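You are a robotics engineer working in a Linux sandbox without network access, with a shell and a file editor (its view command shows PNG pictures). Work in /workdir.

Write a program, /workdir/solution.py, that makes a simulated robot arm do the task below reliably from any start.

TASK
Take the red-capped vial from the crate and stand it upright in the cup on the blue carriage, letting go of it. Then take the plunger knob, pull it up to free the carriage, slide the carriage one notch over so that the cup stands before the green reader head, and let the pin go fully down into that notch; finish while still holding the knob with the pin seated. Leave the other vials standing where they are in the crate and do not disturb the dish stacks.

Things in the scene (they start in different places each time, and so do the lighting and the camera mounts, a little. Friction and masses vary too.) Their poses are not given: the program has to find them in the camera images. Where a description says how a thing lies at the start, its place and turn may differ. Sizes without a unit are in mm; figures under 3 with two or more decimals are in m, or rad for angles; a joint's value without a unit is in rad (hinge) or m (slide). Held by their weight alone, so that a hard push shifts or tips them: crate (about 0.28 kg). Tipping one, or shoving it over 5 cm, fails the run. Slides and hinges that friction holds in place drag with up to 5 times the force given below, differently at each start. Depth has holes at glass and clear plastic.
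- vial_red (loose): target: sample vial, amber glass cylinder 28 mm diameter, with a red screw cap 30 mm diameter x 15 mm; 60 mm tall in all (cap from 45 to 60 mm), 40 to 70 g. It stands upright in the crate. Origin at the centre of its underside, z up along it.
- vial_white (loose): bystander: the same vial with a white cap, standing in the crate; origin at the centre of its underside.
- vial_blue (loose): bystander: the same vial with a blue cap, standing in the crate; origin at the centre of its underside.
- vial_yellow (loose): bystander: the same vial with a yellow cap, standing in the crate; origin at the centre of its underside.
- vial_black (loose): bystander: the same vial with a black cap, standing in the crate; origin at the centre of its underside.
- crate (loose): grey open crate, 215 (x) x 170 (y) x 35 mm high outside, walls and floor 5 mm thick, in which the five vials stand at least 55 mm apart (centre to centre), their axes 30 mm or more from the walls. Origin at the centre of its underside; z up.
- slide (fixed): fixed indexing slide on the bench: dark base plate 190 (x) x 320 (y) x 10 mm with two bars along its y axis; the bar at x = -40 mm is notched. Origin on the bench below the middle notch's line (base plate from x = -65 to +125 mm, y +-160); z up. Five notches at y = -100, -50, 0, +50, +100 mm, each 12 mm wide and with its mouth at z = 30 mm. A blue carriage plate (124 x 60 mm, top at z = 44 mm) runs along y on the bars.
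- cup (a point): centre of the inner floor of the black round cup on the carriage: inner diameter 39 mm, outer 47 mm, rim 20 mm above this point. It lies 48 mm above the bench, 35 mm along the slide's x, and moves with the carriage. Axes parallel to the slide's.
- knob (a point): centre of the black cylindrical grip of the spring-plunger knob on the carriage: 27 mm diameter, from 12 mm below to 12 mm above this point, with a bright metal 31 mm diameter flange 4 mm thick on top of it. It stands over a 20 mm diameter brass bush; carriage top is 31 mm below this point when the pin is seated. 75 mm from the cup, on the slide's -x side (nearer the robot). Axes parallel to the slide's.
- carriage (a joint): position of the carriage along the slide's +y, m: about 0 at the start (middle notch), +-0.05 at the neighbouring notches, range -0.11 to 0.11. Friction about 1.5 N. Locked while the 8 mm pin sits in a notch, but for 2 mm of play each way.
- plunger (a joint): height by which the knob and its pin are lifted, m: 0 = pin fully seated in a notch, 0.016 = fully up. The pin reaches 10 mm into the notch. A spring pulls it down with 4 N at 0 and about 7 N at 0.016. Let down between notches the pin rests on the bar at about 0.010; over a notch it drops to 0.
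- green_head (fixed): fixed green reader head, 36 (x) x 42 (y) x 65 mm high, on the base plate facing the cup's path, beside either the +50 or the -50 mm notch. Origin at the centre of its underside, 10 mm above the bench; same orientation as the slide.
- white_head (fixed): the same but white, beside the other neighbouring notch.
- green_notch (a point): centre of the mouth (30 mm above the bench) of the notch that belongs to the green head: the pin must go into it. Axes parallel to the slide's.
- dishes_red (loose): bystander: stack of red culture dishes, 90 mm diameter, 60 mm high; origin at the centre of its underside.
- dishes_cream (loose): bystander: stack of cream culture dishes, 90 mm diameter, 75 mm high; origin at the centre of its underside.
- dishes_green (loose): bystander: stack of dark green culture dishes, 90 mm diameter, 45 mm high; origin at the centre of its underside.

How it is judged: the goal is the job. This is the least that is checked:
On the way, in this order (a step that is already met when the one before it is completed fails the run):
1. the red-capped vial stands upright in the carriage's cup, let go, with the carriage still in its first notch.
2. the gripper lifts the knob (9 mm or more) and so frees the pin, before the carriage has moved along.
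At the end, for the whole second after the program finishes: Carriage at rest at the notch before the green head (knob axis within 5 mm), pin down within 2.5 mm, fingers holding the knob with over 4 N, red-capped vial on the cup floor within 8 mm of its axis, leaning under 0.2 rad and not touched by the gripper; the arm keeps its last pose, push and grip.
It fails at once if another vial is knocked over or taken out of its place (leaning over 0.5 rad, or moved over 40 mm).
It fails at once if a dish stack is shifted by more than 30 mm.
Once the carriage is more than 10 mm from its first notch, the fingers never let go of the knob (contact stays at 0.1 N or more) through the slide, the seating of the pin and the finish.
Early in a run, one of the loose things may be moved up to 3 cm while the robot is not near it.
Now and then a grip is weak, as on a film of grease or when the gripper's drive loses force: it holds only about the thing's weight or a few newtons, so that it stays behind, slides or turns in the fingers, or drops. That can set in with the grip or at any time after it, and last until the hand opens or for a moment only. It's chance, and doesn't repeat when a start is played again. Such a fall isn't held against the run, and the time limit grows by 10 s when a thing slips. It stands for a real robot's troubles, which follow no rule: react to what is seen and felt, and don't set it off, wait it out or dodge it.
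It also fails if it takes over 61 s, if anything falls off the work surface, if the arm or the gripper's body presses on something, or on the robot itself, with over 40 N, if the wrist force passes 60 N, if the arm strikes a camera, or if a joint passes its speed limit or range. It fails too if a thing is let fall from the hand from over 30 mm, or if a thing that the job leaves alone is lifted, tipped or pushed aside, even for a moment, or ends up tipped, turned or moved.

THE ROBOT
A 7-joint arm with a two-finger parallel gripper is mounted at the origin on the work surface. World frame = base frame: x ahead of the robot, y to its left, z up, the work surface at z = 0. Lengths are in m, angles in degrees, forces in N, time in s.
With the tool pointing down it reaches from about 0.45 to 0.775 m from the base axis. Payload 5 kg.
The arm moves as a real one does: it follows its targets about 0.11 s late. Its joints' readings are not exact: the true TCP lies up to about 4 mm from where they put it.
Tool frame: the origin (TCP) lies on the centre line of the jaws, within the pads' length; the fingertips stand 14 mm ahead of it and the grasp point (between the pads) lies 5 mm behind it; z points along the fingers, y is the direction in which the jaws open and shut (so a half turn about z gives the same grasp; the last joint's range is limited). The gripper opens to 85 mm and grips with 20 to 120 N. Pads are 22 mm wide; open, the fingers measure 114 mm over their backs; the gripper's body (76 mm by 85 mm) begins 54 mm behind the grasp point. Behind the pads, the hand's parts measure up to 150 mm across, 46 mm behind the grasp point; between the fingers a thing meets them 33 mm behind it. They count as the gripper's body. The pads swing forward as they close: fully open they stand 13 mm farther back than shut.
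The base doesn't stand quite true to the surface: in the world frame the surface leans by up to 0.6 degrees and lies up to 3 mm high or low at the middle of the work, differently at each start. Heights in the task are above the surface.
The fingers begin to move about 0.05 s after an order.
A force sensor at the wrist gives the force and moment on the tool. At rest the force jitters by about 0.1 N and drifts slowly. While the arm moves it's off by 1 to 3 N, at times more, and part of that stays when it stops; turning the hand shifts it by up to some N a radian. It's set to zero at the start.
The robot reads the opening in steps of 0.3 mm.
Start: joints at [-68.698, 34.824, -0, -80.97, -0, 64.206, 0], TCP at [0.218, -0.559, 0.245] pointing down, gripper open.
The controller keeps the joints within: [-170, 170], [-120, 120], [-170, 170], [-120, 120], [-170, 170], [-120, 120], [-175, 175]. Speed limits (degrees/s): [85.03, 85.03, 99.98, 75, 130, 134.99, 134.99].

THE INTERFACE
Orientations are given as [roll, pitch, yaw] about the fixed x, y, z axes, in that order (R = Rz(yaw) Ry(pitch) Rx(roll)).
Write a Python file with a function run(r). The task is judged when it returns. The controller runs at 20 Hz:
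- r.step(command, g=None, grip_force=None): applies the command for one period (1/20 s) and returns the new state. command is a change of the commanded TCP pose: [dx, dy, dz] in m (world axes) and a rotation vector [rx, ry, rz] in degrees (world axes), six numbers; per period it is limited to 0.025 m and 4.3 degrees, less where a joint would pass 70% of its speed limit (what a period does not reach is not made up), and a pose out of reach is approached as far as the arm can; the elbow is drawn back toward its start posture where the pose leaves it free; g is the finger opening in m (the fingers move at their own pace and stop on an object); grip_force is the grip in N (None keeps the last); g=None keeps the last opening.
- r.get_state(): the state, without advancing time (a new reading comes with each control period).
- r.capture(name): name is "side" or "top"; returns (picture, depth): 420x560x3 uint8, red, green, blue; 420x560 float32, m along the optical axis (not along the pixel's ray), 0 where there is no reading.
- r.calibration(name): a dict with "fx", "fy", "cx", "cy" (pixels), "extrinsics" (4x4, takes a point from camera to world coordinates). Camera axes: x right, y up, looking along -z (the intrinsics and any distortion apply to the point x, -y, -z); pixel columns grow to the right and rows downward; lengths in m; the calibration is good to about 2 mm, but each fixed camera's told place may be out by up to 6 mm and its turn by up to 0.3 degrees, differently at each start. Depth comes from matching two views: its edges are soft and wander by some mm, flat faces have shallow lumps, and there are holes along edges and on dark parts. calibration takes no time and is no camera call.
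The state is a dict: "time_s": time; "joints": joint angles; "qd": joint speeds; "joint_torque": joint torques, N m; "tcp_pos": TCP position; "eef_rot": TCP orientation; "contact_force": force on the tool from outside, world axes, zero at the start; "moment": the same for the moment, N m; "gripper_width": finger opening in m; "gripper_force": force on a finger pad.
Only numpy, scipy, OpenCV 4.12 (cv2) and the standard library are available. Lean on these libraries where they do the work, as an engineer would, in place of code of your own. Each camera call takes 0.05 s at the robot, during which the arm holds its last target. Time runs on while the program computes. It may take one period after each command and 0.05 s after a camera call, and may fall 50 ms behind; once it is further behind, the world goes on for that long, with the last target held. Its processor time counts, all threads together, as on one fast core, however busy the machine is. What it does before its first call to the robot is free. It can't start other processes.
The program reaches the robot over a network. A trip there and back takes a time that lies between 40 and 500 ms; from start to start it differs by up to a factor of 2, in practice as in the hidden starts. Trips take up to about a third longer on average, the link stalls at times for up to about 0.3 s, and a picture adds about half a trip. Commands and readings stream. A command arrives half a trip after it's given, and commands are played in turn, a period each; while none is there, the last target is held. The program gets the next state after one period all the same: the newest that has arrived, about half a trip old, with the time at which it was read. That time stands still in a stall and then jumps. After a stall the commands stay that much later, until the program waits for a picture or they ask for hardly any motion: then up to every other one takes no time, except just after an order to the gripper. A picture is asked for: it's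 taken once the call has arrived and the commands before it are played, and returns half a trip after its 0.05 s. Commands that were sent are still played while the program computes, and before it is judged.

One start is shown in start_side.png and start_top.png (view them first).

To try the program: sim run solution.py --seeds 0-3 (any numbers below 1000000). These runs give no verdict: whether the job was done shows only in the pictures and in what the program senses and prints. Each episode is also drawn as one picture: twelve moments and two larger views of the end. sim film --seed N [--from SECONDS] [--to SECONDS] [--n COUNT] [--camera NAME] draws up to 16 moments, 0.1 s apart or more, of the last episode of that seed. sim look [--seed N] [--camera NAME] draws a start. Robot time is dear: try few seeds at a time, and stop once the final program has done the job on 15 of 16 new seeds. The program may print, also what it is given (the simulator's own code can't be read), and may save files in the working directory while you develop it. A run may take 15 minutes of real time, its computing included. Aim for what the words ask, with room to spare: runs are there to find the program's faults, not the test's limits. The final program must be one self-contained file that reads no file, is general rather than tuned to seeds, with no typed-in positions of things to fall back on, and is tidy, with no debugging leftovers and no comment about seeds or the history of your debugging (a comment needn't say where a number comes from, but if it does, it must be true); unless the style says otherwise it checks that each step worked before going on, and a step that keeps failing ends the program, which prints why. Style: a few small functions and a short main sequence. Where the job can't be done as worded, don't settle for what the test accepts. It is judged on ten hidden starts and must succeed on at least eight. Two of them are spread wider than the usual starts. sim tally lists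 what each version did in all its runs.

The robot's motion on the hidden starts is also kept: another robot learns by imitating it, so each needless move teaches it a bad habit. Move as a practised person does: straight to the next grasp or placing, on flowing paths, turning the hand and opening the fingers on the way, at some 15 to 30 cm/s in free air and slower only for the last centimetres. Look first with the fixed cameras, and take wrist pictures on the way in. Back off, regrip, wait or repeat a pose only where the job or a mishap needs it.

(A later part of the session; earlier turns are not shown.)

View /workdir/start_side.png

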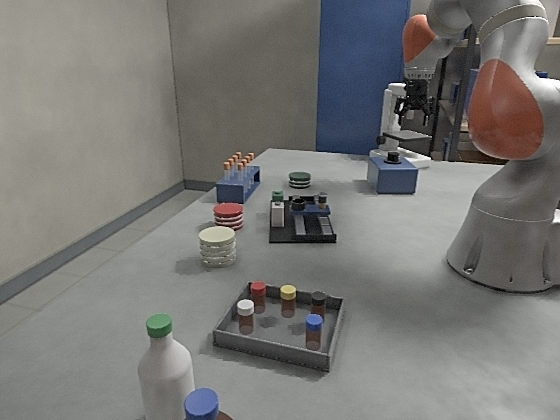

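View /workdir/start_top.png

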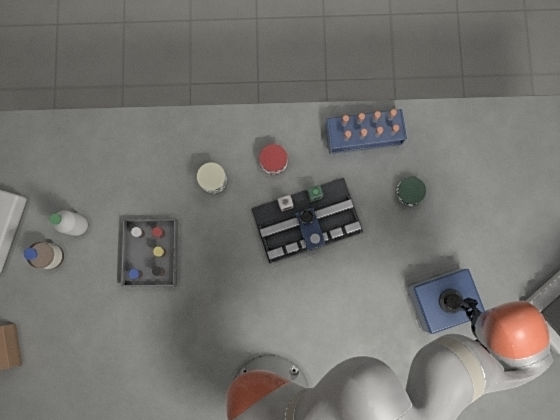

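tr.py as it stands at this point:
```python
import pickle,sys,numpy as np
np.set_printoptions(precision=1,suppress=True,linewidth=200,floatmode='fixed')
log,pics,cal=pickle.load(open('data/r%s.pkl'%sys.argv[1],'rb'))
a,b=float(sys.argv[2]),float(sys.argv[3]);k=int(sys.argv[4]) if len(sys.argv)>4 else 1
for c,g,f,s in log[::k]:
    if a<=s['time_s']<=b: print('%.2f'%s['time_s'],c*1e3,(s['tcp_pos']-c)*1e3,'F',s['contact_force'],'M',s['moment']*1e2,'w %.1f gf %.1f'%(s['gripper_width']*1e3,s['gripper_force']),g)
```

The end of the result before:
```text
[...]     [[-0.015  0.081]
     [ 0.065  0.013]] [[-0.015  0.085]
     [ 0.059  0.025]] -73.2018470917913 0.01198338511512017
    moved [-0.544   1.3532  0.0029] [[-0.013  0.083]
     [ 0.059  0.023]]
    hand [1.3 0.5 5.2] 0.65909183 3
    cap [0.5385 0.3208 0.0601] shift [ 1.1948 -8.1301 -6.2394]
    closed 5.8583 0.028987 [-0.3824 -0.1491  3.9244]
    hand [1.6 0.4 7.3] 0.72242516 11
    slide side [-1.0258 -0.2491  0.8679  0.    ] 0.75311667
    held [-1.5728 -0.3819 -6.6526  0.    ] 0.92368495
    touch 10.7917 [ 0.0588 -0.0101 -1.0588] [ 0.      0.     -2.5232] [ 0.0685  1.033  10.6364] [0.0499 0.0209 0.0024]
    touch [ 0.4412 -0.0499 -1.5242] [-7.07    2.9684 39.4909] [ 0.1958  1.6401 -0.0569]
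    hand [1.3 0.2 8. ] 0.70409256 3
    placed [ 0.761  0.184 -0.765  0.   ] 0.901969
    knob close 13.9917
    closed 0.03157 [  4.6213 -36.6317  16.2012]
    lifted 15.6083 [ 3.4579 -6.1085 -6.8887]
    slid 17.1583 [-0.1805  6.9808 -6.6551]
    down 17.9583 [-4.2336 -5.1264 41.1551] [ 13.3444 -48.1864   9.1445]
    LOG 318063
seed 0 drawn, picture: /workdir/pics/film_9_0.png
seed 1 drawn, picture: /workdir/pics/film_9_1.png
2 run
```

View /workdir/pics/film_9_0.png

```bash
cd /workdir; python3 tr.py 321087 5.3 7.2;echo; python3 tr.py 321087 10.5 12; echo; python3 tr.py 318063 13.9 21
```

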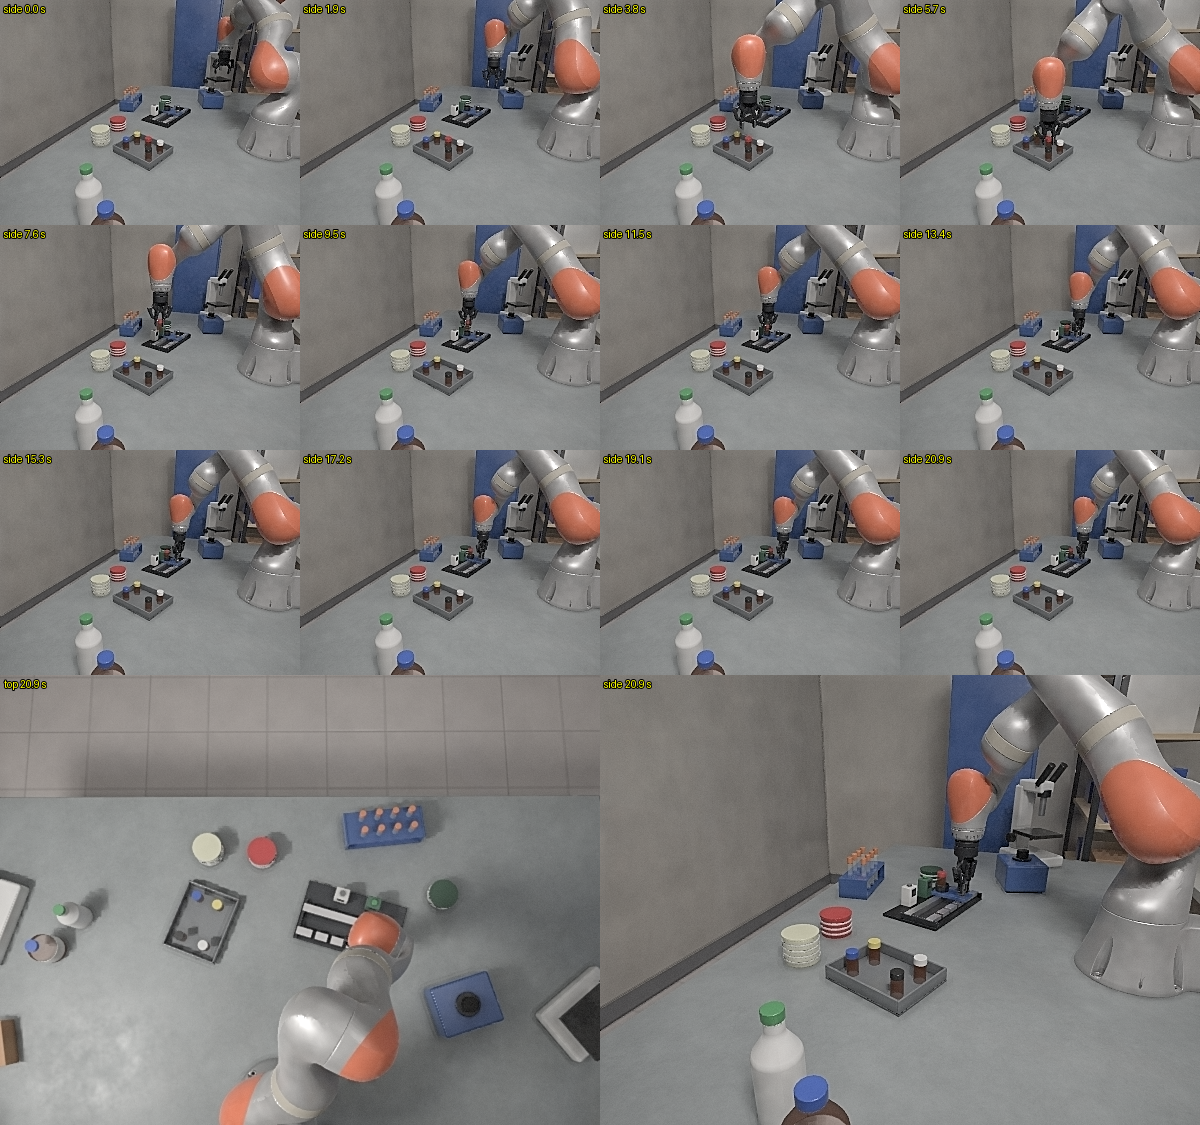

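```text
5.32 [515.0 218.1  52.1] [-0.1 -0.0  0.1] F [-0.7 -0.0 -0.4] M [0.4 2.5 0.4] w 47.9 gf 0.0 0.048
5.53 [515.0 218.1  52.1] [-0.0  0.0 -0.0] F [-0.8 -0.0 -0.0] M [ 0.5  2.0 -0.1] w 47.9 gf 0.0 0.0
5.58 [515.0 218.1  52.1] [-0.0  0.0 -0.0] F [-0.7  0.1 -0.1] M [ 0.3  2.0 -0.1] w 47.9 gf 0.0 0.0
5.62 [515.0 218.1  52.1] [-0.0  0.1  0.0] F [-0.8  0.2 -0.1] M [0.5 1.9 0.6] w 44.5 gf 0.0 0.0
5.67 [515.0 218.1  52.1] [-0.0  0.1  0.0] F [-0.6  0.1 -0.1] M [0.6 2.1 0.7] w 37.3 gf 0.0 0.0
5.72 [515.0 218.1  52.1] [-0.0  0.0 -0.0] F [-1.0 -0.1  0.2] M [ 7.7 -5.7  0.9] w 29.8 gf 1.7 0.0
5.78 [515.0 218.1  52.1] [0.1 0.0 0.0] F [-0.7  0.1  2.6] M [0.6 0.8 0.8] w 29.0 gf 29.4 0.0
5.83 [515.0 218.1  52.1] [0.0 0.1 0.0] F [-0.8  0.1  2.4] M [ 2.5 -0.2  0.4] w 29.0 gf 29.4 0.0
5.88 [515.0 218.1  52.1] [0.0 0.1 0.0] F [-0.8  0.1  2.6] M [ 2.3 -0.2  0.9] w 29.0 gf 29.4 0.0
6.08 [515.0 218.1  52.2] [ 0.0  0.0 -0.0] F [-0.9  0.0  2.6] M [1.6 0.1 0.2] w 29.0 gf 29.4 0.0
6.12 [515.0 218.1  52.7] [ 0.0  0.1 -0.5] F [-0.8  0.1  2.6] M [2.0 0.0 0.3] w 29.0 gf 29.4 0.0
6.17 [515.0 218.1  54.1] [ 0.1  0.1 -1.9] F [-0.7  0.2  2.0] M [ 4.2 -2.4  0.6] w 29.0 gf 29.4 0.0
6.22 [515.0 218.0  56.7] [-0.0  0.1 -4.5] F [-0.9 -0.0 -1.0] M [1.0 1.9 0.1] w 29.0 gf 29.6 0.0
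6.28 [515.0 217.9  60.9] [-0.1  0.3 -8.1] F [-1.0  0.0 -1.2] M [1.2 1.8 0.1] w 29.0 gf 29.6 0.0
6.33 [515.0 217.5  66.7] [ -0.2   0.7 -12.6] F [-1.1 -0.1 -1.0] M [1.4 2.5 0.5] w 29.0 gf 29.6 0.0
6.38 [515.1 216.6  74.2] [ -0.2   1.4 -17.7] F [-0.5  0.1 -1.9] M [1.2 2.1 0.9] w 29.0 gf 29.6 0.0
6.42 [515.1 214.9  83.2] [ -0.3   2.9 -22.9] F [-1.3  0.1 -2.5] M [1.4 2.3 0.1] w 29.0 gf 29.6 0.0
6.47 [515.2 212.3  93.4] [ -0.3   5.1 -27.6] F [-1.3  0.5 -1.8] M [3.2 2.0 0.7] w 29.0 gf 29.6 0.0
6.53 [515.4 208.3 104.3] [ -0.5   8.3 -31.6] F [-1.4 -0.3 -2.0] M [3.7 1.7 0.7] w 29.0 gf 29.6 0.0
6.58 [515.6 202.9 115.3] [ -0.6  12.2 -34.1] F [-1.6  0.4 -1.8] M [5.5 1.7 0.5] w 29.0 gf 29.6 0.0
6.62 [515.9 196.1 125.8] [ -0.7  16.5 -34.9] F [-1.2  1.0 -1.2] M [5.8 2.6 0.6] w 29.0 gf 29.6 0.0
6.67 [516.2 188.2 135.5] [ -0.9  20.7 -34.2] F [-0.5  0.8 -0.6] M [7.3 3.2 0.5] w 29.0 gf 29.6 0.0
6.72 [516.5 179.3 144.2] [ -0.9  24.6 -32.2] F [-0.2  0.9  0.2] M [7.2 2.1 0.1] w 29.0 gf 29.6 0.0
6.78 [516.9 169.6 152.1] [ -1.0  28.1 -29.5] F [-1.1  0.6 -0.4] M [6.5 2.4 0.1] w 29.0 gf 29.6 0.0
6.83 [517.3 159.2 159.0] [ -1.1  30.9 -26.6] F [-0.4 -0.0  0.7] M [3.1 5.3 0.6] w 29.0 gf 29.6 0.0
6.88 [517.8 148.2 165.1] [ -1.1  33.9 -24.2] F [-0.1  0.7  1.0] M [7.0 2.2 0.9] w 29.0 gf 29.6 0.0
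6.92 [518.2 136.9 170.4] [ -1.3  36.5 -21.9] F [-1.8  1.3  0.8] M [6.8 2.1 0.3] w 29.0 gf 29.6 0.0
6.97 [518.7 125.3 174.9] [ -1.3  38.3 -19.3] F [-0.6  0.6  0.4] M [5.1 2.6 0.3] w 29.0 gf 29.6 0.0
7.03 [519.1 113.4 178.9] [ -1.4  39.5 -16.9] F [-0.7  0.1  0.3] M [3.4 2.3 0.2] w 29.0 gf 29.6 0.0
7.08 [519.6 101.4 182.3] [ -1.4  40.5 -14.6] F [-0.8  0.4  0.7] M [2.2 1.9 0.5] w 29.0 gf 29.6 0.0
7.12 [520.1  89.2 185.1] [ -1.4  41.2 -12.5] F [-1.2  0.8  0.9] M [2.4 2.4 1.2] w 29.0 gf 29.6 0.0
7.17 [520.6  76.9 187.6] [ -1.4  41.7 -10.7] F [-1.3  0.8  0.5] M [1.6 2.4 0.4] w 29.0 gf 29.6 0.0

10.54 [ 534.0 -224.8   97.9] [-0.1  0.0  0.9] F [-0.6  0.1 -0.6] M [0.4 2.8 0.4] w 29.0 gf 31.9 0.0
10.59 [ 534.0 -224.8   97.4] [-0.0  0.0  1.3] F [-0.7  0.2 -0.4] M [0.9 2.5 0.4] w 29.0 gf 31.9 0.0
10.64 [ 534.0 -224.8   96.9] [-0.0  0.0  1.5] F [-0.7 -0.2 -0.5] M [ 0.1  2.8 -0.1] w 29.0 gf 31.9 0.0
10.69 [ 534.0 -224.8   96.4] [-0.0 -0.0  1.7] F [-0.5  0.0 -0.2] M [0.3 2.7 0.5] w 29.0 gf 31.9 0.0
10.74 [ 534.0 -224.8   95.9] [-0.0  0.0  1.7] F [-0.6 -0.1 -0.4] M [0.5 2.4 0.7] w 29.0 gf 31.9 0.0
10.79 [ 534.0 -224.8   95.4] [-0.0  0.0  1.8] F [-1.1 -0.2 -0.6] M [1.2 2.5 1.0] w 29.0 gf 31.9 0.0
10.84 [ 534.0 -224.8   94.9] [-0.0  0.0  1.7] F [-0.8 -0.1 -0.7] M [0.9 2.4 0.7] w 29.0 gf 31.9 0.0
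10.89 [ 534.0 -224.8   94.4] [-0.1 -0.0  1.7] F [-0.7 -0.0 -0.4] M [0.7 2.7 0.5] w 29.0 gf 31.9 0.0
10.94 [ 534.0 -224.8   93.8] [ 0.0 -0.0  1.8] F [-2.2 -1.1 12.1] M [-24.1  28.3   0.1] w 29.0 gf 32.9 0.0
10.99 [ 534.0 -224.8   93.8] [ 0.1 -0.1  1.6] F [-5.1  0.6 24.6] M [-1.4 83.9 -0.7] w 29.0 gf 33.8 0.0
11.04 [ 534.0 -224.8   93.8] [ 0.3 -0.3  1.4] F [-7.4  1.2 36.9] M [  5.1 131.2  -1.4] w 29.0 gf 34.7 0.0
11.09 [ 534.0 -224.8   93.8] [ 0.5 -0.3  1.3] F [-7.5  1.6 43.5] M [ 15.2 130.8  -1.0] w 29.0 gf 35.2 0.0
11.14 [ 534.0 -224.8   93.8] [ 0.6 -0.4  1.3] F [-7.9  1.7 44.7] M [ 14.0 133.7  -2.0] w 29.0 gf 35.2 0.0
11.19 [ 534.0 -224.8   93.8] [ 0.7 -0.4  1.3] F [-7.9  1.9 44.8] M [ 15.0 135.1  -1.8] w 29.0 gf 35.3 0.0
11.24 [ 534.0 -224.8   93.8] [ 0.7 -0.4  1.3] F [-7.9  1.9 44.7] M [ 14.9 137.3  -1.5] w 29.0 gf 35.3 0.0
11.29 [ 534.0 -224.8   93.8] [ 0.7 -0.4  1.3] F [-8.0  1.8 44.8] M [ 14.4 138.2  -2.1] w 29.0 gf 35.3 0.0
11.34 [ 534.0 -224.8   93.8] [ 0.7 -0.4  1.3] F [-7.9  1.9 44.8] M [ 15.2 138.4  -1.9] w 29.0 gf 35.3 0.0
11.39 [ 534.0 -224.8   93.8] [ 0.7 -0.4  1.3] F [-7.9  1.8 44.9] M [ 14.9 138.6  -1.5] w 29.0 gf 35.3 0.048
11.44 [ 534.0 -224.8   93.8] [ 0.7 -0.4  1.4] F [-8.0  1.8 44.8] M [ 15.2 138.4  -1.5] w 29.0 gf 35.3 0.048
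11.49 [ 534.0 -224.8   93.8] [ 0.6 -0.3  1.1] F [-1.0  0.3 -1.9] M [1.2 2.8 0.7] w 31.3 gf 0.0 0.048
11.54 [ 534.0 -224.8   93.8] [ 0.2 -0.1  0.3] F [-1.0  0.0 -0.7] M [1.1 4.1 0.5] w 38.5 gf 0.0 0.048
11.59 [ 534.0 -224.8   93.8] [-0.0 -0.0  0.1] F [-0.9  0.2  0.1] M [0.6 2.3 0.6] w 45.9 gf 0.0 0.048
11.64 [ 534.0 -224.8   93.8] [ 0.0 -0.0  0.0] F [-0.9  0.0  0.2] M [0.3 2.4 0.7] w 47.9 gf 0.0 0.048
11.69 [ 534.0 -224.8   93.9] [-0.0  0.0 -0.1] F [-0.9  0.1  0.2] M [0.8 1.5 0.8] w 47.9 gf 0.0 0.048
11.74 [ 534.0 -224.8   94.5] [ 0.0  0.1 -0.6] F [-0.7  0.1 -0.0] M [0.3 2.4 0.8] w 47.9 gf 0.0 0.048
11.79 [ 534.0 -224.8   96.0] [-0.0  0.1 -2.2] F [-0.7  0.1 -0.1] M [0.2 2.0 0.3] w 47.9 gf 0.0 0.048
11.84 [ 534.0 -224.8   98.8] [ 0.0  0.0 -4.8] F [-0.8 -0.0 -0.2] M [0.2 2.5 0.5] w 47.9 gf 0.0 0.048
11.89 [ 533.8 -224.7  102.9] [ 0.2 -0.0 -8.5] F [-0.6 -0.3 -0.7] M [0.3 2.3 0.1] w 47.9 gf 0.0 0.048
11.94 [ 533.3 -224.6  108.4] [  0.6  -0.1 -12.7] F [-0.3  0.0 -0.9] M [0.6 2.1 0.4] w 47.9 gf 0.0 0.048
11.99 [ 532.4 -224.3  114.9] [  1.4  -0.3 -17.0] F [-0.6  0.0 -1.1] M [-0.2  1.6  0.2] w 47.9 gf 0.0 0.048

13.94 [ 468.1 -136.0   68.8] [-0.1  0.0  0.6] F [ 0.4  2.5 -0.6] M [ 0.9 -0.6  4.1] w 47.9 gf 0.0 0.048
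13.99 [ 468.1 -136.0   68.8] [-0.0  0.0  0.2] F [ 0.6  2.4 -0.1] M [ 1.1 -0.7  4.3] w 47.9 gf 0.0 0.048
14.16 [ 468.1 -136.0   68.8] [-0.0 -0.0  0.0] F [ 0.5  2.4 -0.0] M [ 1.1 -0.0  4.1] w 47.9 gf 0.0 0.0
14.21 [ 468.1 -136.0   68.8] [ 0.0 -0.0  0.0] F [ 0.5  2.4 -0.0] M [ 1.0 -1.0  4.0] w 47.4 gf 0.0 0.0
14.26 [ 468.1 -136.0   68.8] [-0.0 -0.0 -0.0] F [ 2.1 -7.2  6.2] M [-199.8  -44.6   -0.4] w 41.0 gf 5.4 0.0
14.31 [ 468.1 -136.0   68.8] [ 0.6 -1.1  0.4] F [  6.1 -35.6  20.0] M [-707.3 -103.4  -16.3] w 34.4 gf 18.3 0.0
14.36 [ 468.1 -136.0   68.8] [ 1.0 -2.3  0.7] F [  5.0 -35.1  16.9] M [-700.9  -97.5  -15.8] w 32.1 gf 18.4 0.0
14.41 [ 468.1 -136.0   68.8] [ 1.1 -2.5  0.7] F [  5.3 -34.4  16.1] M [-696.1 -101.3  -15.2] w 31.6 gf 18.4 0.0
14.46 [ 468.1 -136.0   68.8] [ 1.1 -2.5  0.8] F [  5.3 -34.3  15.7] M [-694.9 -101.8  -15.7] w 31.6 gf 18.4 0.0
14.51 [ 468.1 -136.0   68.8] [ 1.1 -2.5  0.8] F [  5.3 -34.3  15.9] M [-695.5 -101.2  -15.3] w 31.6 gf 18.4 0.0
14.56 [ 468.1 -136.0   68.8] [ 1.1 -2.5  0.8] F [  5.3 -34.3  15.9] M [-695.4 -100.8  -15.7] w 31.6 gf 18.4 0.0
14.61 [ 468.1 -136.0   68.8] [ 1.1 -2.5  0.8] F [  5.2 -34.4  16.0] M [-694.5 -100.6  -15.6] w 31.6 gf 18.4 0.0
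14.66 [ 468.1 -136.0   68.8] [ 1.1 -2.6  0.8] F [  5.2 -34.4  16.0] M [-695.5 -100.3  -15.3] w 31.6 gf 18.4 0.0
14.71 [ 468.1 -136.0   68.8] [ 1.1 -2.5  0.8] F [  5.3 -34.4  16.0] M [-695.3 -100.2  -16.0] w 31.6 gf 18.4 0.0
14.76 [ 468.1 -136.0   68.8] [ 1.1 -2.5  0.8] F [  5.2 -34.3  16.1] M [-695.4 -100.4  -15.4] w 31.6 gf 18.4 0.0
14.81 [ 468.1 -136.0   68.9] [ 1.1 -2.6  0.8] F [  5.2 -34.4  16.0] M [-695.3  -99.6  -15.5] w 31.6 gf 18.4 0.0
14.86 [ 468.1 -136.0   69.2] [ 1.1 -2.6  0.4] F [  5.3 -34.4  16.1] M [-695.3 -100.0  -15.5] w 31.6 gf 18.4 0.0
14.91 [ 468.1 -136.0   70.2] [ 1.1 -2.5 -0.6] F [  5.4 -34.5  15.0] M [-696.2 -102.9  -15.3] w 31.3 gf 18.5 0.0
14.96 [ 468.1 -136.0   71.7] [ 1.0 -2.5 -1.9] F [  6.2 -35.4   9.3] M [-704.3 -113.7  -13.7] w 31.3 gf 18.9 0.0
15.01 [ 468.1 -136.0   73.6] [ 1.0 -2.6 -3.3] F [  9.0 -37.5  -4.8] M [-718.2 -152.1  -12.2] w 31.0 gf 20.2 0.0
15.06 [ 468.1 -136.0   75.6] [ 0.8 -2.6 -4.5] F [ 11.5 -38.5 -15.2] M [-729.5 -190.2   -9.1] w 30.7 gf 21.1 0.0
15.11 [ 468.1 -136.0   77.6] [ 0.8 -2.6 -5.0] F [ 11.5 -38.6 -14.7] M [-723.6 -193.6   -9.1] w 30.7 gf 21.0 0.0
15.16 [ 468.1 -136.0   79.5] [ 0.8 -2.5 -5.1] F [ 11.4 -38.3 -13.9] M [-722.7 -191.7   -9.2] w 30.4 gf 20.9 0.0
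15.21 [ 468.1 -136.0   81.0] [ 0.8 -2.5 -4.7] F [ 11.0 -38.2 -13.3] M [-720.3 -188.8   -9.9] w 30.1 gf 20.8 0.0
15.26 [ 468.1 -136.0   81.9] [ 0.8 -2.4 -3.7] F [  7.2 -26.2   1.8] M [-502.1 -118.3   -5.6] w 29.8 gf 19.6 0.0
15.31 [ 468.1 -136.0   82.3] [ 0.6 -1.6 -2.3] F [ 3.0 -7.5 -1.5] M [-164.0  -42.8   -2.0] w 29.8 gf 19.8 0.0
15.36 [ 468.1 -136.0   82.3] [ 0.2 -0.7 -1.3] F [ 3.7 -3.6 -6.5] M [-86.1 -49.7  -0.9] w 29.8 gf 20.3 0.0
15.41 [ 468.1 -136.0   82.3] [ 0.2 -0.4 -0.6] F [ 3.8 -3.8 -6.4] M [-89.3 -49.5  -2.0] w 29.8 gf 20.3 0.0
15.46 [ 468.1 -136.0   82.3] [ 0.2 -0.4 -0.2] F [ 3.7 -3.9 -6.7] M [-90.0 -51.7  -2.2] w 29.8 gf 20.3 0.0
15.51 [ 468.1 -136.0   82.3] [ 0.1 -0.3 -0.1] F [ 3.9 -3.7 -6.8] M [-90.0 -53.2  -2.8] w 29.8 gf 20.3 0.0
15.56 [ 468.1 -136.0   82.3] [ 0.2 -0.4 -0.0] F [ 3.9 -3.9 -7.0] M [-89.5 -54.3  -2.4] w 29.8 gf 20.3 0.0
15.61 [ 468.1 -136.0   82.3] [ 0.1 -0.3 -0.1] F [ 4.1 -3.7 -7.0] M [-88.8 -56.4  -3.1] w 29.8 gf 20.3 0.0
15.66 [ 468.1 -136.0   82.3] [ 0.2 -0.3 -0.0] F [ 4.2 -3.7 -7.0] M [-87.3 -60.4  -1.6] w 29.8 gf 20.3 0.0
15.71 [ 468.2 -136.4   82.3] [-0.0  0.1 -0.0] F [ 4.1 -3.6 -7.1] M [-86.7 -60.3  -2.1] w 29.8 gf 20.3 0.0
15.76 [ 468.5 -137.4   82.3] [-0.2  1.0  0.0] F [ 4.0 -3.0 -7.1] M [-76.5 -57.4  -3.0] w 29.8 gf 20.3 0.0
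15.81 [ 469.0 -139.1   82.3] [-0.7  2.6 -0.0] F [ 3.5 -0.2 -7.2] M [-26.1 -46.3  -1.7] w 29.8 gf 20.3 0.0
15.86 [ 469.6 -141.3   82.3] [-1.2  4.3 -0.1] F [ 1.6  6.6 -6.9] M [102.4 -17.5  -0.4] w 29.8 gf 20.4 0.0
15.91 [ 470.2 -143.6   82.3] [-1.7  5.9 -0.2] F [ 0.9 10.7 -7.1] M [172.8  -2.6   0.1] w 29.8 gf 20.5 0.0
15.96 [ 470.9 -146.0   82.3] [-1.9  6.7 -0.2] F [ 0.7 10.2 -6.6] M [169.7   1.3  -0.8] w 29.8 gf 20.5 0.0
16.01 [ 471.5 -148.3   82.3] [-2.0  7.0 -0.2] F [ 0.9  9.6 -6.8] M [167.0   2.2  -0.7] w 29.8 gf 20.5 0.0
16.06 [ 472.2 -150.7   82.3] [-2.0  7.1 -0.2] F [ 0.6  9.4 -7.5] M [165.5   1.7  -0.4] w 29.8 gf 20.5 0.0
16.11 [ 472.8 -153.0   82.3] [-2.0  7.1 -0.2] F [ 0.2  9.3 -7.2] M [165.3   2.8   0.1] w 29.8 gf 20.5 0.0
16.16 [ 473.5 -155.4   82.3] [-2.0  7.1 -0.2] F [ 0.5 10.3 -6.7] M [164.8   2.9  -0.1] w 29.8 gf 20.5 0.0
16.21 [ 474.1 -157.7   82.3] [-2.0  7.1 -0.2] F [ 0.3 10.0 -7.1] M [164.4   4.2  -0.6] w 29.8 gf 20.5 0.0
16.26 [ 474.8 -160.1   82.3] [-2.1  7.1 -0.2] F [ 0.8 10.1 -6.8] M [164.1   6.1   0.3] w 29.8 gf 20.5 0.0
16.31 [ 475.4 -162.4   82.3] [-2.0  7.1 -0.2] F [ 0.7 10.3 -6.8] M [164.2   6.1  -0.2] w 29.8 gf 20.5 0.0
16.36 [ 476.1 -164.8   82.3] [-2.1  7.1 -0.2] F [ 0.3 10.0 -6.9] M [163.4   7.3  -0.2] w 29.8 gf 20.5 0.0
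16.41 [ 476.7 -167.1   82.3] [-2.1  7.1 -0.2] F [ 0.5  9.8 -7.2] M [163.5   8.4  -0.3] w 29.8 gf 20.5 0.0
16.46 [ 477.4 -169.5   82.3] [-2.0  7.1 -0.2] F [ 0.3  9.9 -7.2] M [162.7   9.6   0.4] w 29.8 gf 20.5 0.0
16.51 [ 478.0 -171.8   82.3] [-2.1  7.1 -0.2] F [-0.1  9.5 -7.3] M [162.9  10.5  -0.3] w 29.8 gf 20.5 0.0
16.56 [ 478.7 -174.2   82.3] [-2.1  7.1 -0.2] F [ 0.2  9.7 -7.4] M [162.2  11.8  -0.3] w 29.8 gf 20.5 0.0
16.61 [ 479.3 -176.5   82.3] [-2.1  7.1 -0.2] F [ 0.4  9.5 -7.0] M [161.9  13.4   0.2] w 29.8 gf 20.5 0.0
16.66 [ 480.0 -178.9   82.3] [-2.1  7.1 -0.3] F [-0.1  9.5 -6.8] M [161.6  13.4   0.2] w 29.8 gf 20.5 0.0
16.71 [ 480.6 -181.0   82.3] [-2.0  7.0 -0.2] F [-0.0  9.7 -7.0] M [161.4  14.5  -0.2] w 29.8 gf 20.5 0.0
16.76 [ 481.0 -182.7   82.3] [-1.9  6.3 -0.2] F [-0.1  9.7 -6.7] M [160.1  15.7   0.0] w 29.8 gf 20.5 0.0
16.81 [ 481.3 -183.7   82.3] [-1.6  5.1 -0.3] F [ 0.0  9.5 -7.0] M [157.3  15.3  -0.2] w 29.8 gf 20.5 0.0
16.86 [ 481.4 -184.1   82.3] [-1.1  3.5 -0.3] F [ 0.4  9.0 -7.2] M [154.5  14.4   0.7] w 29.8 gf 20.5 0.0
16.91 [ 481.4 -184.2   82.3] [-0.7  2.1 -0.2] F [ 0.5  8.7 -6.9] M [152.0  13.1   0.2] w 29.8 gf 20.5 0.0
16.96 [ 481.4 -184.2   82.3] [-0.5  1.2 -0.3] F [ 0.4  8.8 -6.5] M [152.3  13.1  -0.1] w 29.8 gf 20.5 0.0
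17.01 [ 481.4 -184.2   82.3] [-0.4  0.8 -0.2] F [ 0.4  9.0 -6.8] M [153.7   8.9   0.0] w 29.8 gf 20.5 0.0
17.06 [ 481.4 -184.2   82.3] [-0.3  0.6 -0.3] F [ 0.3  9.2 -6.8] M [154.2   9.3   0.0] w 29.8 gf 20.5 0.0
17.11 [ 481.4 -184.2   82.3] [-0.3  0.6 -0.3] F [ 0.3  9.3 -6.8] M [154.4   9.8  -0.6] w 29.8 gf 20.5 0.0
17.16 [ 481.4 -184.2   82.3] [-0.3  0.6 -0.2] F [ 0.4  9.4 -6.8] M [155.6   8.8   0.1] w 29.8 gf 20.5 0.0
17.21 [ 481.4 -184.2   82.3] [-0.2  0.6 -0.2] F [ 0.4  9.4 -6.8] M [154.8   6.9  -0.2] w 29.8 gf 20.5 0.0
17.26 [ 481.4 -184.2   82.1] [-0.3  0.6 -0.1] F [ 0.5  9.2 -6.9] M [154.2   6.3  -0.1] w 29.8 gf 20.5 0.0
17.31 [ 481.4 -184.2   81.7] [-0.3  0.6  0.4] F [ 0.5  9.4 -6.9] M [155.0   7.0  -0.7] w 29.8 gf 20.5 0.0
17.36 [ 481.4 -184.2   81.0] [-0.3  0.6  1.0] F [ 0.5  9.2 -6.7] M [155.7   8.6  -0.6] w 29.8 gf 20.5 0.0
17.41 [ 481.4 -184.2   80.2] [-0.3  0.6  1.4] F [ 0.3  9.3 -6.8] M [155.9   9.4  -0.5] w 29.8 gf 20.5 0.0
17.46 [ 481.4 -184.2   79.5] [-0.3  0.5  1.7] F [ 0.5  9.3 -6.4] M [155.3   9.8  -0.5] w 29.8 gf 20.5 0.0
17.51 [ 481.4 -184.2   78.7] [-0.3  0.6  1.8] F [-0.1  9.5 -1.2] M [159.5  15.0  -0.3] w 29.8 gf 20.6 0.0
17.56 [ 481.4 -184.2   78.0] [-0.1  0.5  2.1] F [-3.8 11.2 19.5] M [195.2  82.9   0.9] w 29.8 gf 21.2 0.0
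17.61 [ 481.4 -184.2   78.0] [-0.0  0.5  1.7] F [-8.1 12.7 38.4] M [230.7 153.3   2.9] w 29.8 gf 21.8 0.0
17.66 [ 481.4 -184.2   78.0] [0.1 0.4 1.3] F [-10.6  13.5  50.8] M [239.8 196.8   2.2] w 29.8 gf 22.2 0.0
17.71 [ 481.4 -184.2   78.0] [0.3 0.2 1.1] F [-9.9  5.1 47.4] M [ 55.1 147.5   0.2] w 29.8 gf 21.8 0.0
17.76 [ 481.4 -184.2   78.0] [ 0.5 -0.2  1.1] F [-9.6  1.4 46.3] M [ -6.5 159.8   0.4] w 29.8 gf 21.7 0.0
17.81 [ 481.4 -184.2   78.0] [ 0.6 -0.5  1.0] F [-8.8 -0.8 44.1] M [-47.6 133.9  -0.3] w 29.8 gf 21.7 0.0
17.86 [ 481.4 -184.2   78.0] [ 0.6 -0.6  1.1] F [-6.8 -1.0 43.6] M [-49.5  99.8  -0.4] w 29.8 gf 21.7 0.0
17.91 [ 481.4 -184.2   78.0] [ 0.6 -0.7  1.0] F [-4.2 -2.5 41.7] M [-73.7  83.0  -0.6] w 29.8 gf 21.7 0.0
17.96 [ 481.4 -184.2   78.0] [ 0.7 -0.7  1.1] F [-3.6 -2.8 41.0] M [-81.3  79.6  -0.3] w 29.8 gf 21.7 0.0
18.01 [ 481.4 -184.2   78.0] [ 0.7 -0.8  1.0] F [-3.2 -3.4 40.7] M [-93.3  86.2  -1.3] w 29.8 gf 21.7 0.0
18.06 [ 481.5 -184.3   78.0] [ 0.6 -0.7  1.0] F [-3.3 -3.6 40.7] M [-101.9   96.1   -1.2] w 29.8 gf 21.7 0.0
18.11 [ 481.5 -184.5   78.0] [ 0.6 -0.4  1.0] F [-4.1 -3.9 40.6] M [-108.8  107.3   -1.0] w 29.8 gf 21.6 0.0
18.16 [ 481.6 -184.9   78.0] [ 0.5 -0.1  1.0] F [-4.6 -4.4 39.8] M [-117.4  109.6   -1.2] w 29.8 gf 21.6 0.0
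18.21 [ 481.8 -185.3   78.0] [0.4 0.0 1.0] F [-3.1 -6.3 35.8] M [-151.1   87.3   -2.1] w 29.8 gf 21.6 0.0
18.26 [ 481.9 -185.7   78.0] [0.4 0.0 0.9] F [-3.5 -8.7 28.2] M [-197.1   52.1   -2.9] w 29.8 gf 21.5 0.0
18.31 [ 482.0 -186.1   78.0] [ 0.3 -0.0  0.8] F [ 0.3 -9.5 20.2] M [-211.6   10.5   -3.4] w 29.8 gf 21.4 0.0
18.36 [ 482.1 -186.5   78.0] [0.2 0.2 0.7] F [-2.5 -4.3 25.1] M [-111.4   49.6   -1.1] w 29.8 gf 21.3 0.0
18.41 [ 482.2 -186.9   78.0] [0.2 0.2 0.6] F [ 0.8 -7.4 12.2] M [-167.8    9.8   -2.0] w 29.8 gf 21.2 0.0
18.46 [ 482.3 -187.2   78.0] [0.1 0.3 0.5] F [ 0.4 -5.1 10.5] M [-121.5   -0.7   -1.6] w 29.8 gf 21.1 0.0
18.51 [ 482.4 -187.6   78.0] [0.0 0.5 0.4] F [ 1.2 -5.7  4.3] M [-139.4   -8.3   -2.1] w 29.8 gf 20.9 0.0
18.56 [ 482.5 -188.0   78.0] [-0.1  0.5  0.3] F [ 0.5 -3.5  2.5] M [-93.6 -11.4  -1.7] w 29.8 gf 20.8 0.0
18.61 [ 482.6 -188.4   78.0] [-0.1  0.6  0.1] F [ 1.6 -1.1  0.2] M [-57.9 -14.7  -0.8] w 29.8 gf 20.7 0.0
18.66 [ 482.7 -188.8   78.0] [-0.2  0.8  0.1] F [ 0.9  0.7 -1.3] M [-21.0  -1.1  -0.7] w 29.8 gf 20.7 0.0
18.71 [ 482.8 -189.2   78.0] [-0.3  1.0  0.0] F [ 0.7  2.7 -2.7] M [20.0  1.0 -0.6] w 29.8 gf 20.6 0.0
18.76 [ 482.9 -189.6   78.0] [-0.4  1.2 -0.1] F [ 0.6  5.2 -3.9] M [63.1  2.4 -0.1] w 29.8 gf 20.6 0.0
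18.81 [ 483.1 -190.0   78.0] [-0.4  1.4 -0.1] F [ 0.5  7.5 -5.1] M [104.0   4.4  -0.1] w 29.8 gf 20.7 0.0
18.86 [ 483.2 -190.4   78.0] [-0.5  1.5 -0.2] F [ 0.2  9.2 -5.8] M [134.9   6.8  -0.7] w 29.8 gf 20.7 0.0
18.91 [ 483.3 -190.8   78.0] [-0.6  1.6 -0.2] F [ 0.4  9.3 -6.1] M [137.8   6.2  -0.0] w 29.8 gf 20.7 0.0
18.96 [ 483.4 -191.1   78.0] [-0.6  1.6 -0.2] F [ 0.4  9.3 -6.1] M [137.5   6.6  -0.6] w 29.8 gf 20.7 0.0
19.01 [ 483.5 -191.5   78.0] [-0.6  1.6 -0.2] F [ 0.2  9.3 -6.0] M [137.3   7.0  -0.1] w 29.8 gf 20.7 0.0
19.06 [ 483.5 -191.8   78.0] [-0.5  1.5 -0.2] F [ 0.2  9.3 -6.2] M [136.8   6.5  -0.3] w 29.8 gf 20.7 0.0
19.11 [ 483.6 -191.9   78.0] [-0.4  1.2 -0.2] F [ 0.2  9.1 -6.2] M [136.1   7.9  -0.2] w 29.8 gf 20.7 0.0
19.16 [ 483.6 -191.9   78.0] [-0.3  0.9 -0.2] F [ 0.1  9.0 -6.1] M [135.5   6.8  -0.3] w 29.8 gf 20.7 0.0
19.21 [ 483.6 -191.9   78.0] [-0.3  0.7 -0.2] F [ 0.2  9.1 -6.0] M [135.7   6.9   0.0] w 29.8 gf 20.7 0.0
19.26 [ 483.6 -191.9   78.0] [-0.3  0.6 -0.2] F [ 0.3  9.0 -6.1] M [135.6   7.3   0.2] w 29.8 gf 20.7 0.0
19.31 [ 483.6 -191.9   78.0] [-0.3  0.6 -0.2] F [ 0.4  9.1 -6.0] M [135.8   6.9  -0.3] w 29.8 gf 20.7 0.0
19.36 [ 483.6 -191.9   78.0] [-0.2  0.6 -0.2] F [ 0.2  9.3 -6.1] M [136.0   7.2   0.1] w 29.8 gf 20.7 0.0
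19.41 [ 483.6 -191.9   78.0] [-0.2  0.5 -0.2] F [ 0.3  9.3 -6.0] M [135.9   6.6   0.1] w 29.8 gf 20.7 0.0
19.46 [ 483.6 -191.9   78.0] [-0.3  0.6 -0.3] F [ 0.4  9.2 -6.0] M [135.8   6.5  -0.0] w 29.8 gf 20.7 0.0
19.51 [ 483.6 -191.9   78.0] [-0.2  0.6 -0.2] F [ 0.4  9.2 -6.0] M [135.3   5.7  -0.3] w 29.8 gf 20.7 0.0
19.56 [ 483.6 -191.9   78.0] [-0.3  0.6 -0.2] F [ 0.4  9.1 -6.1] M [135.3   5.2  -0.1] w 29.8 gf 20.7 0.0
```

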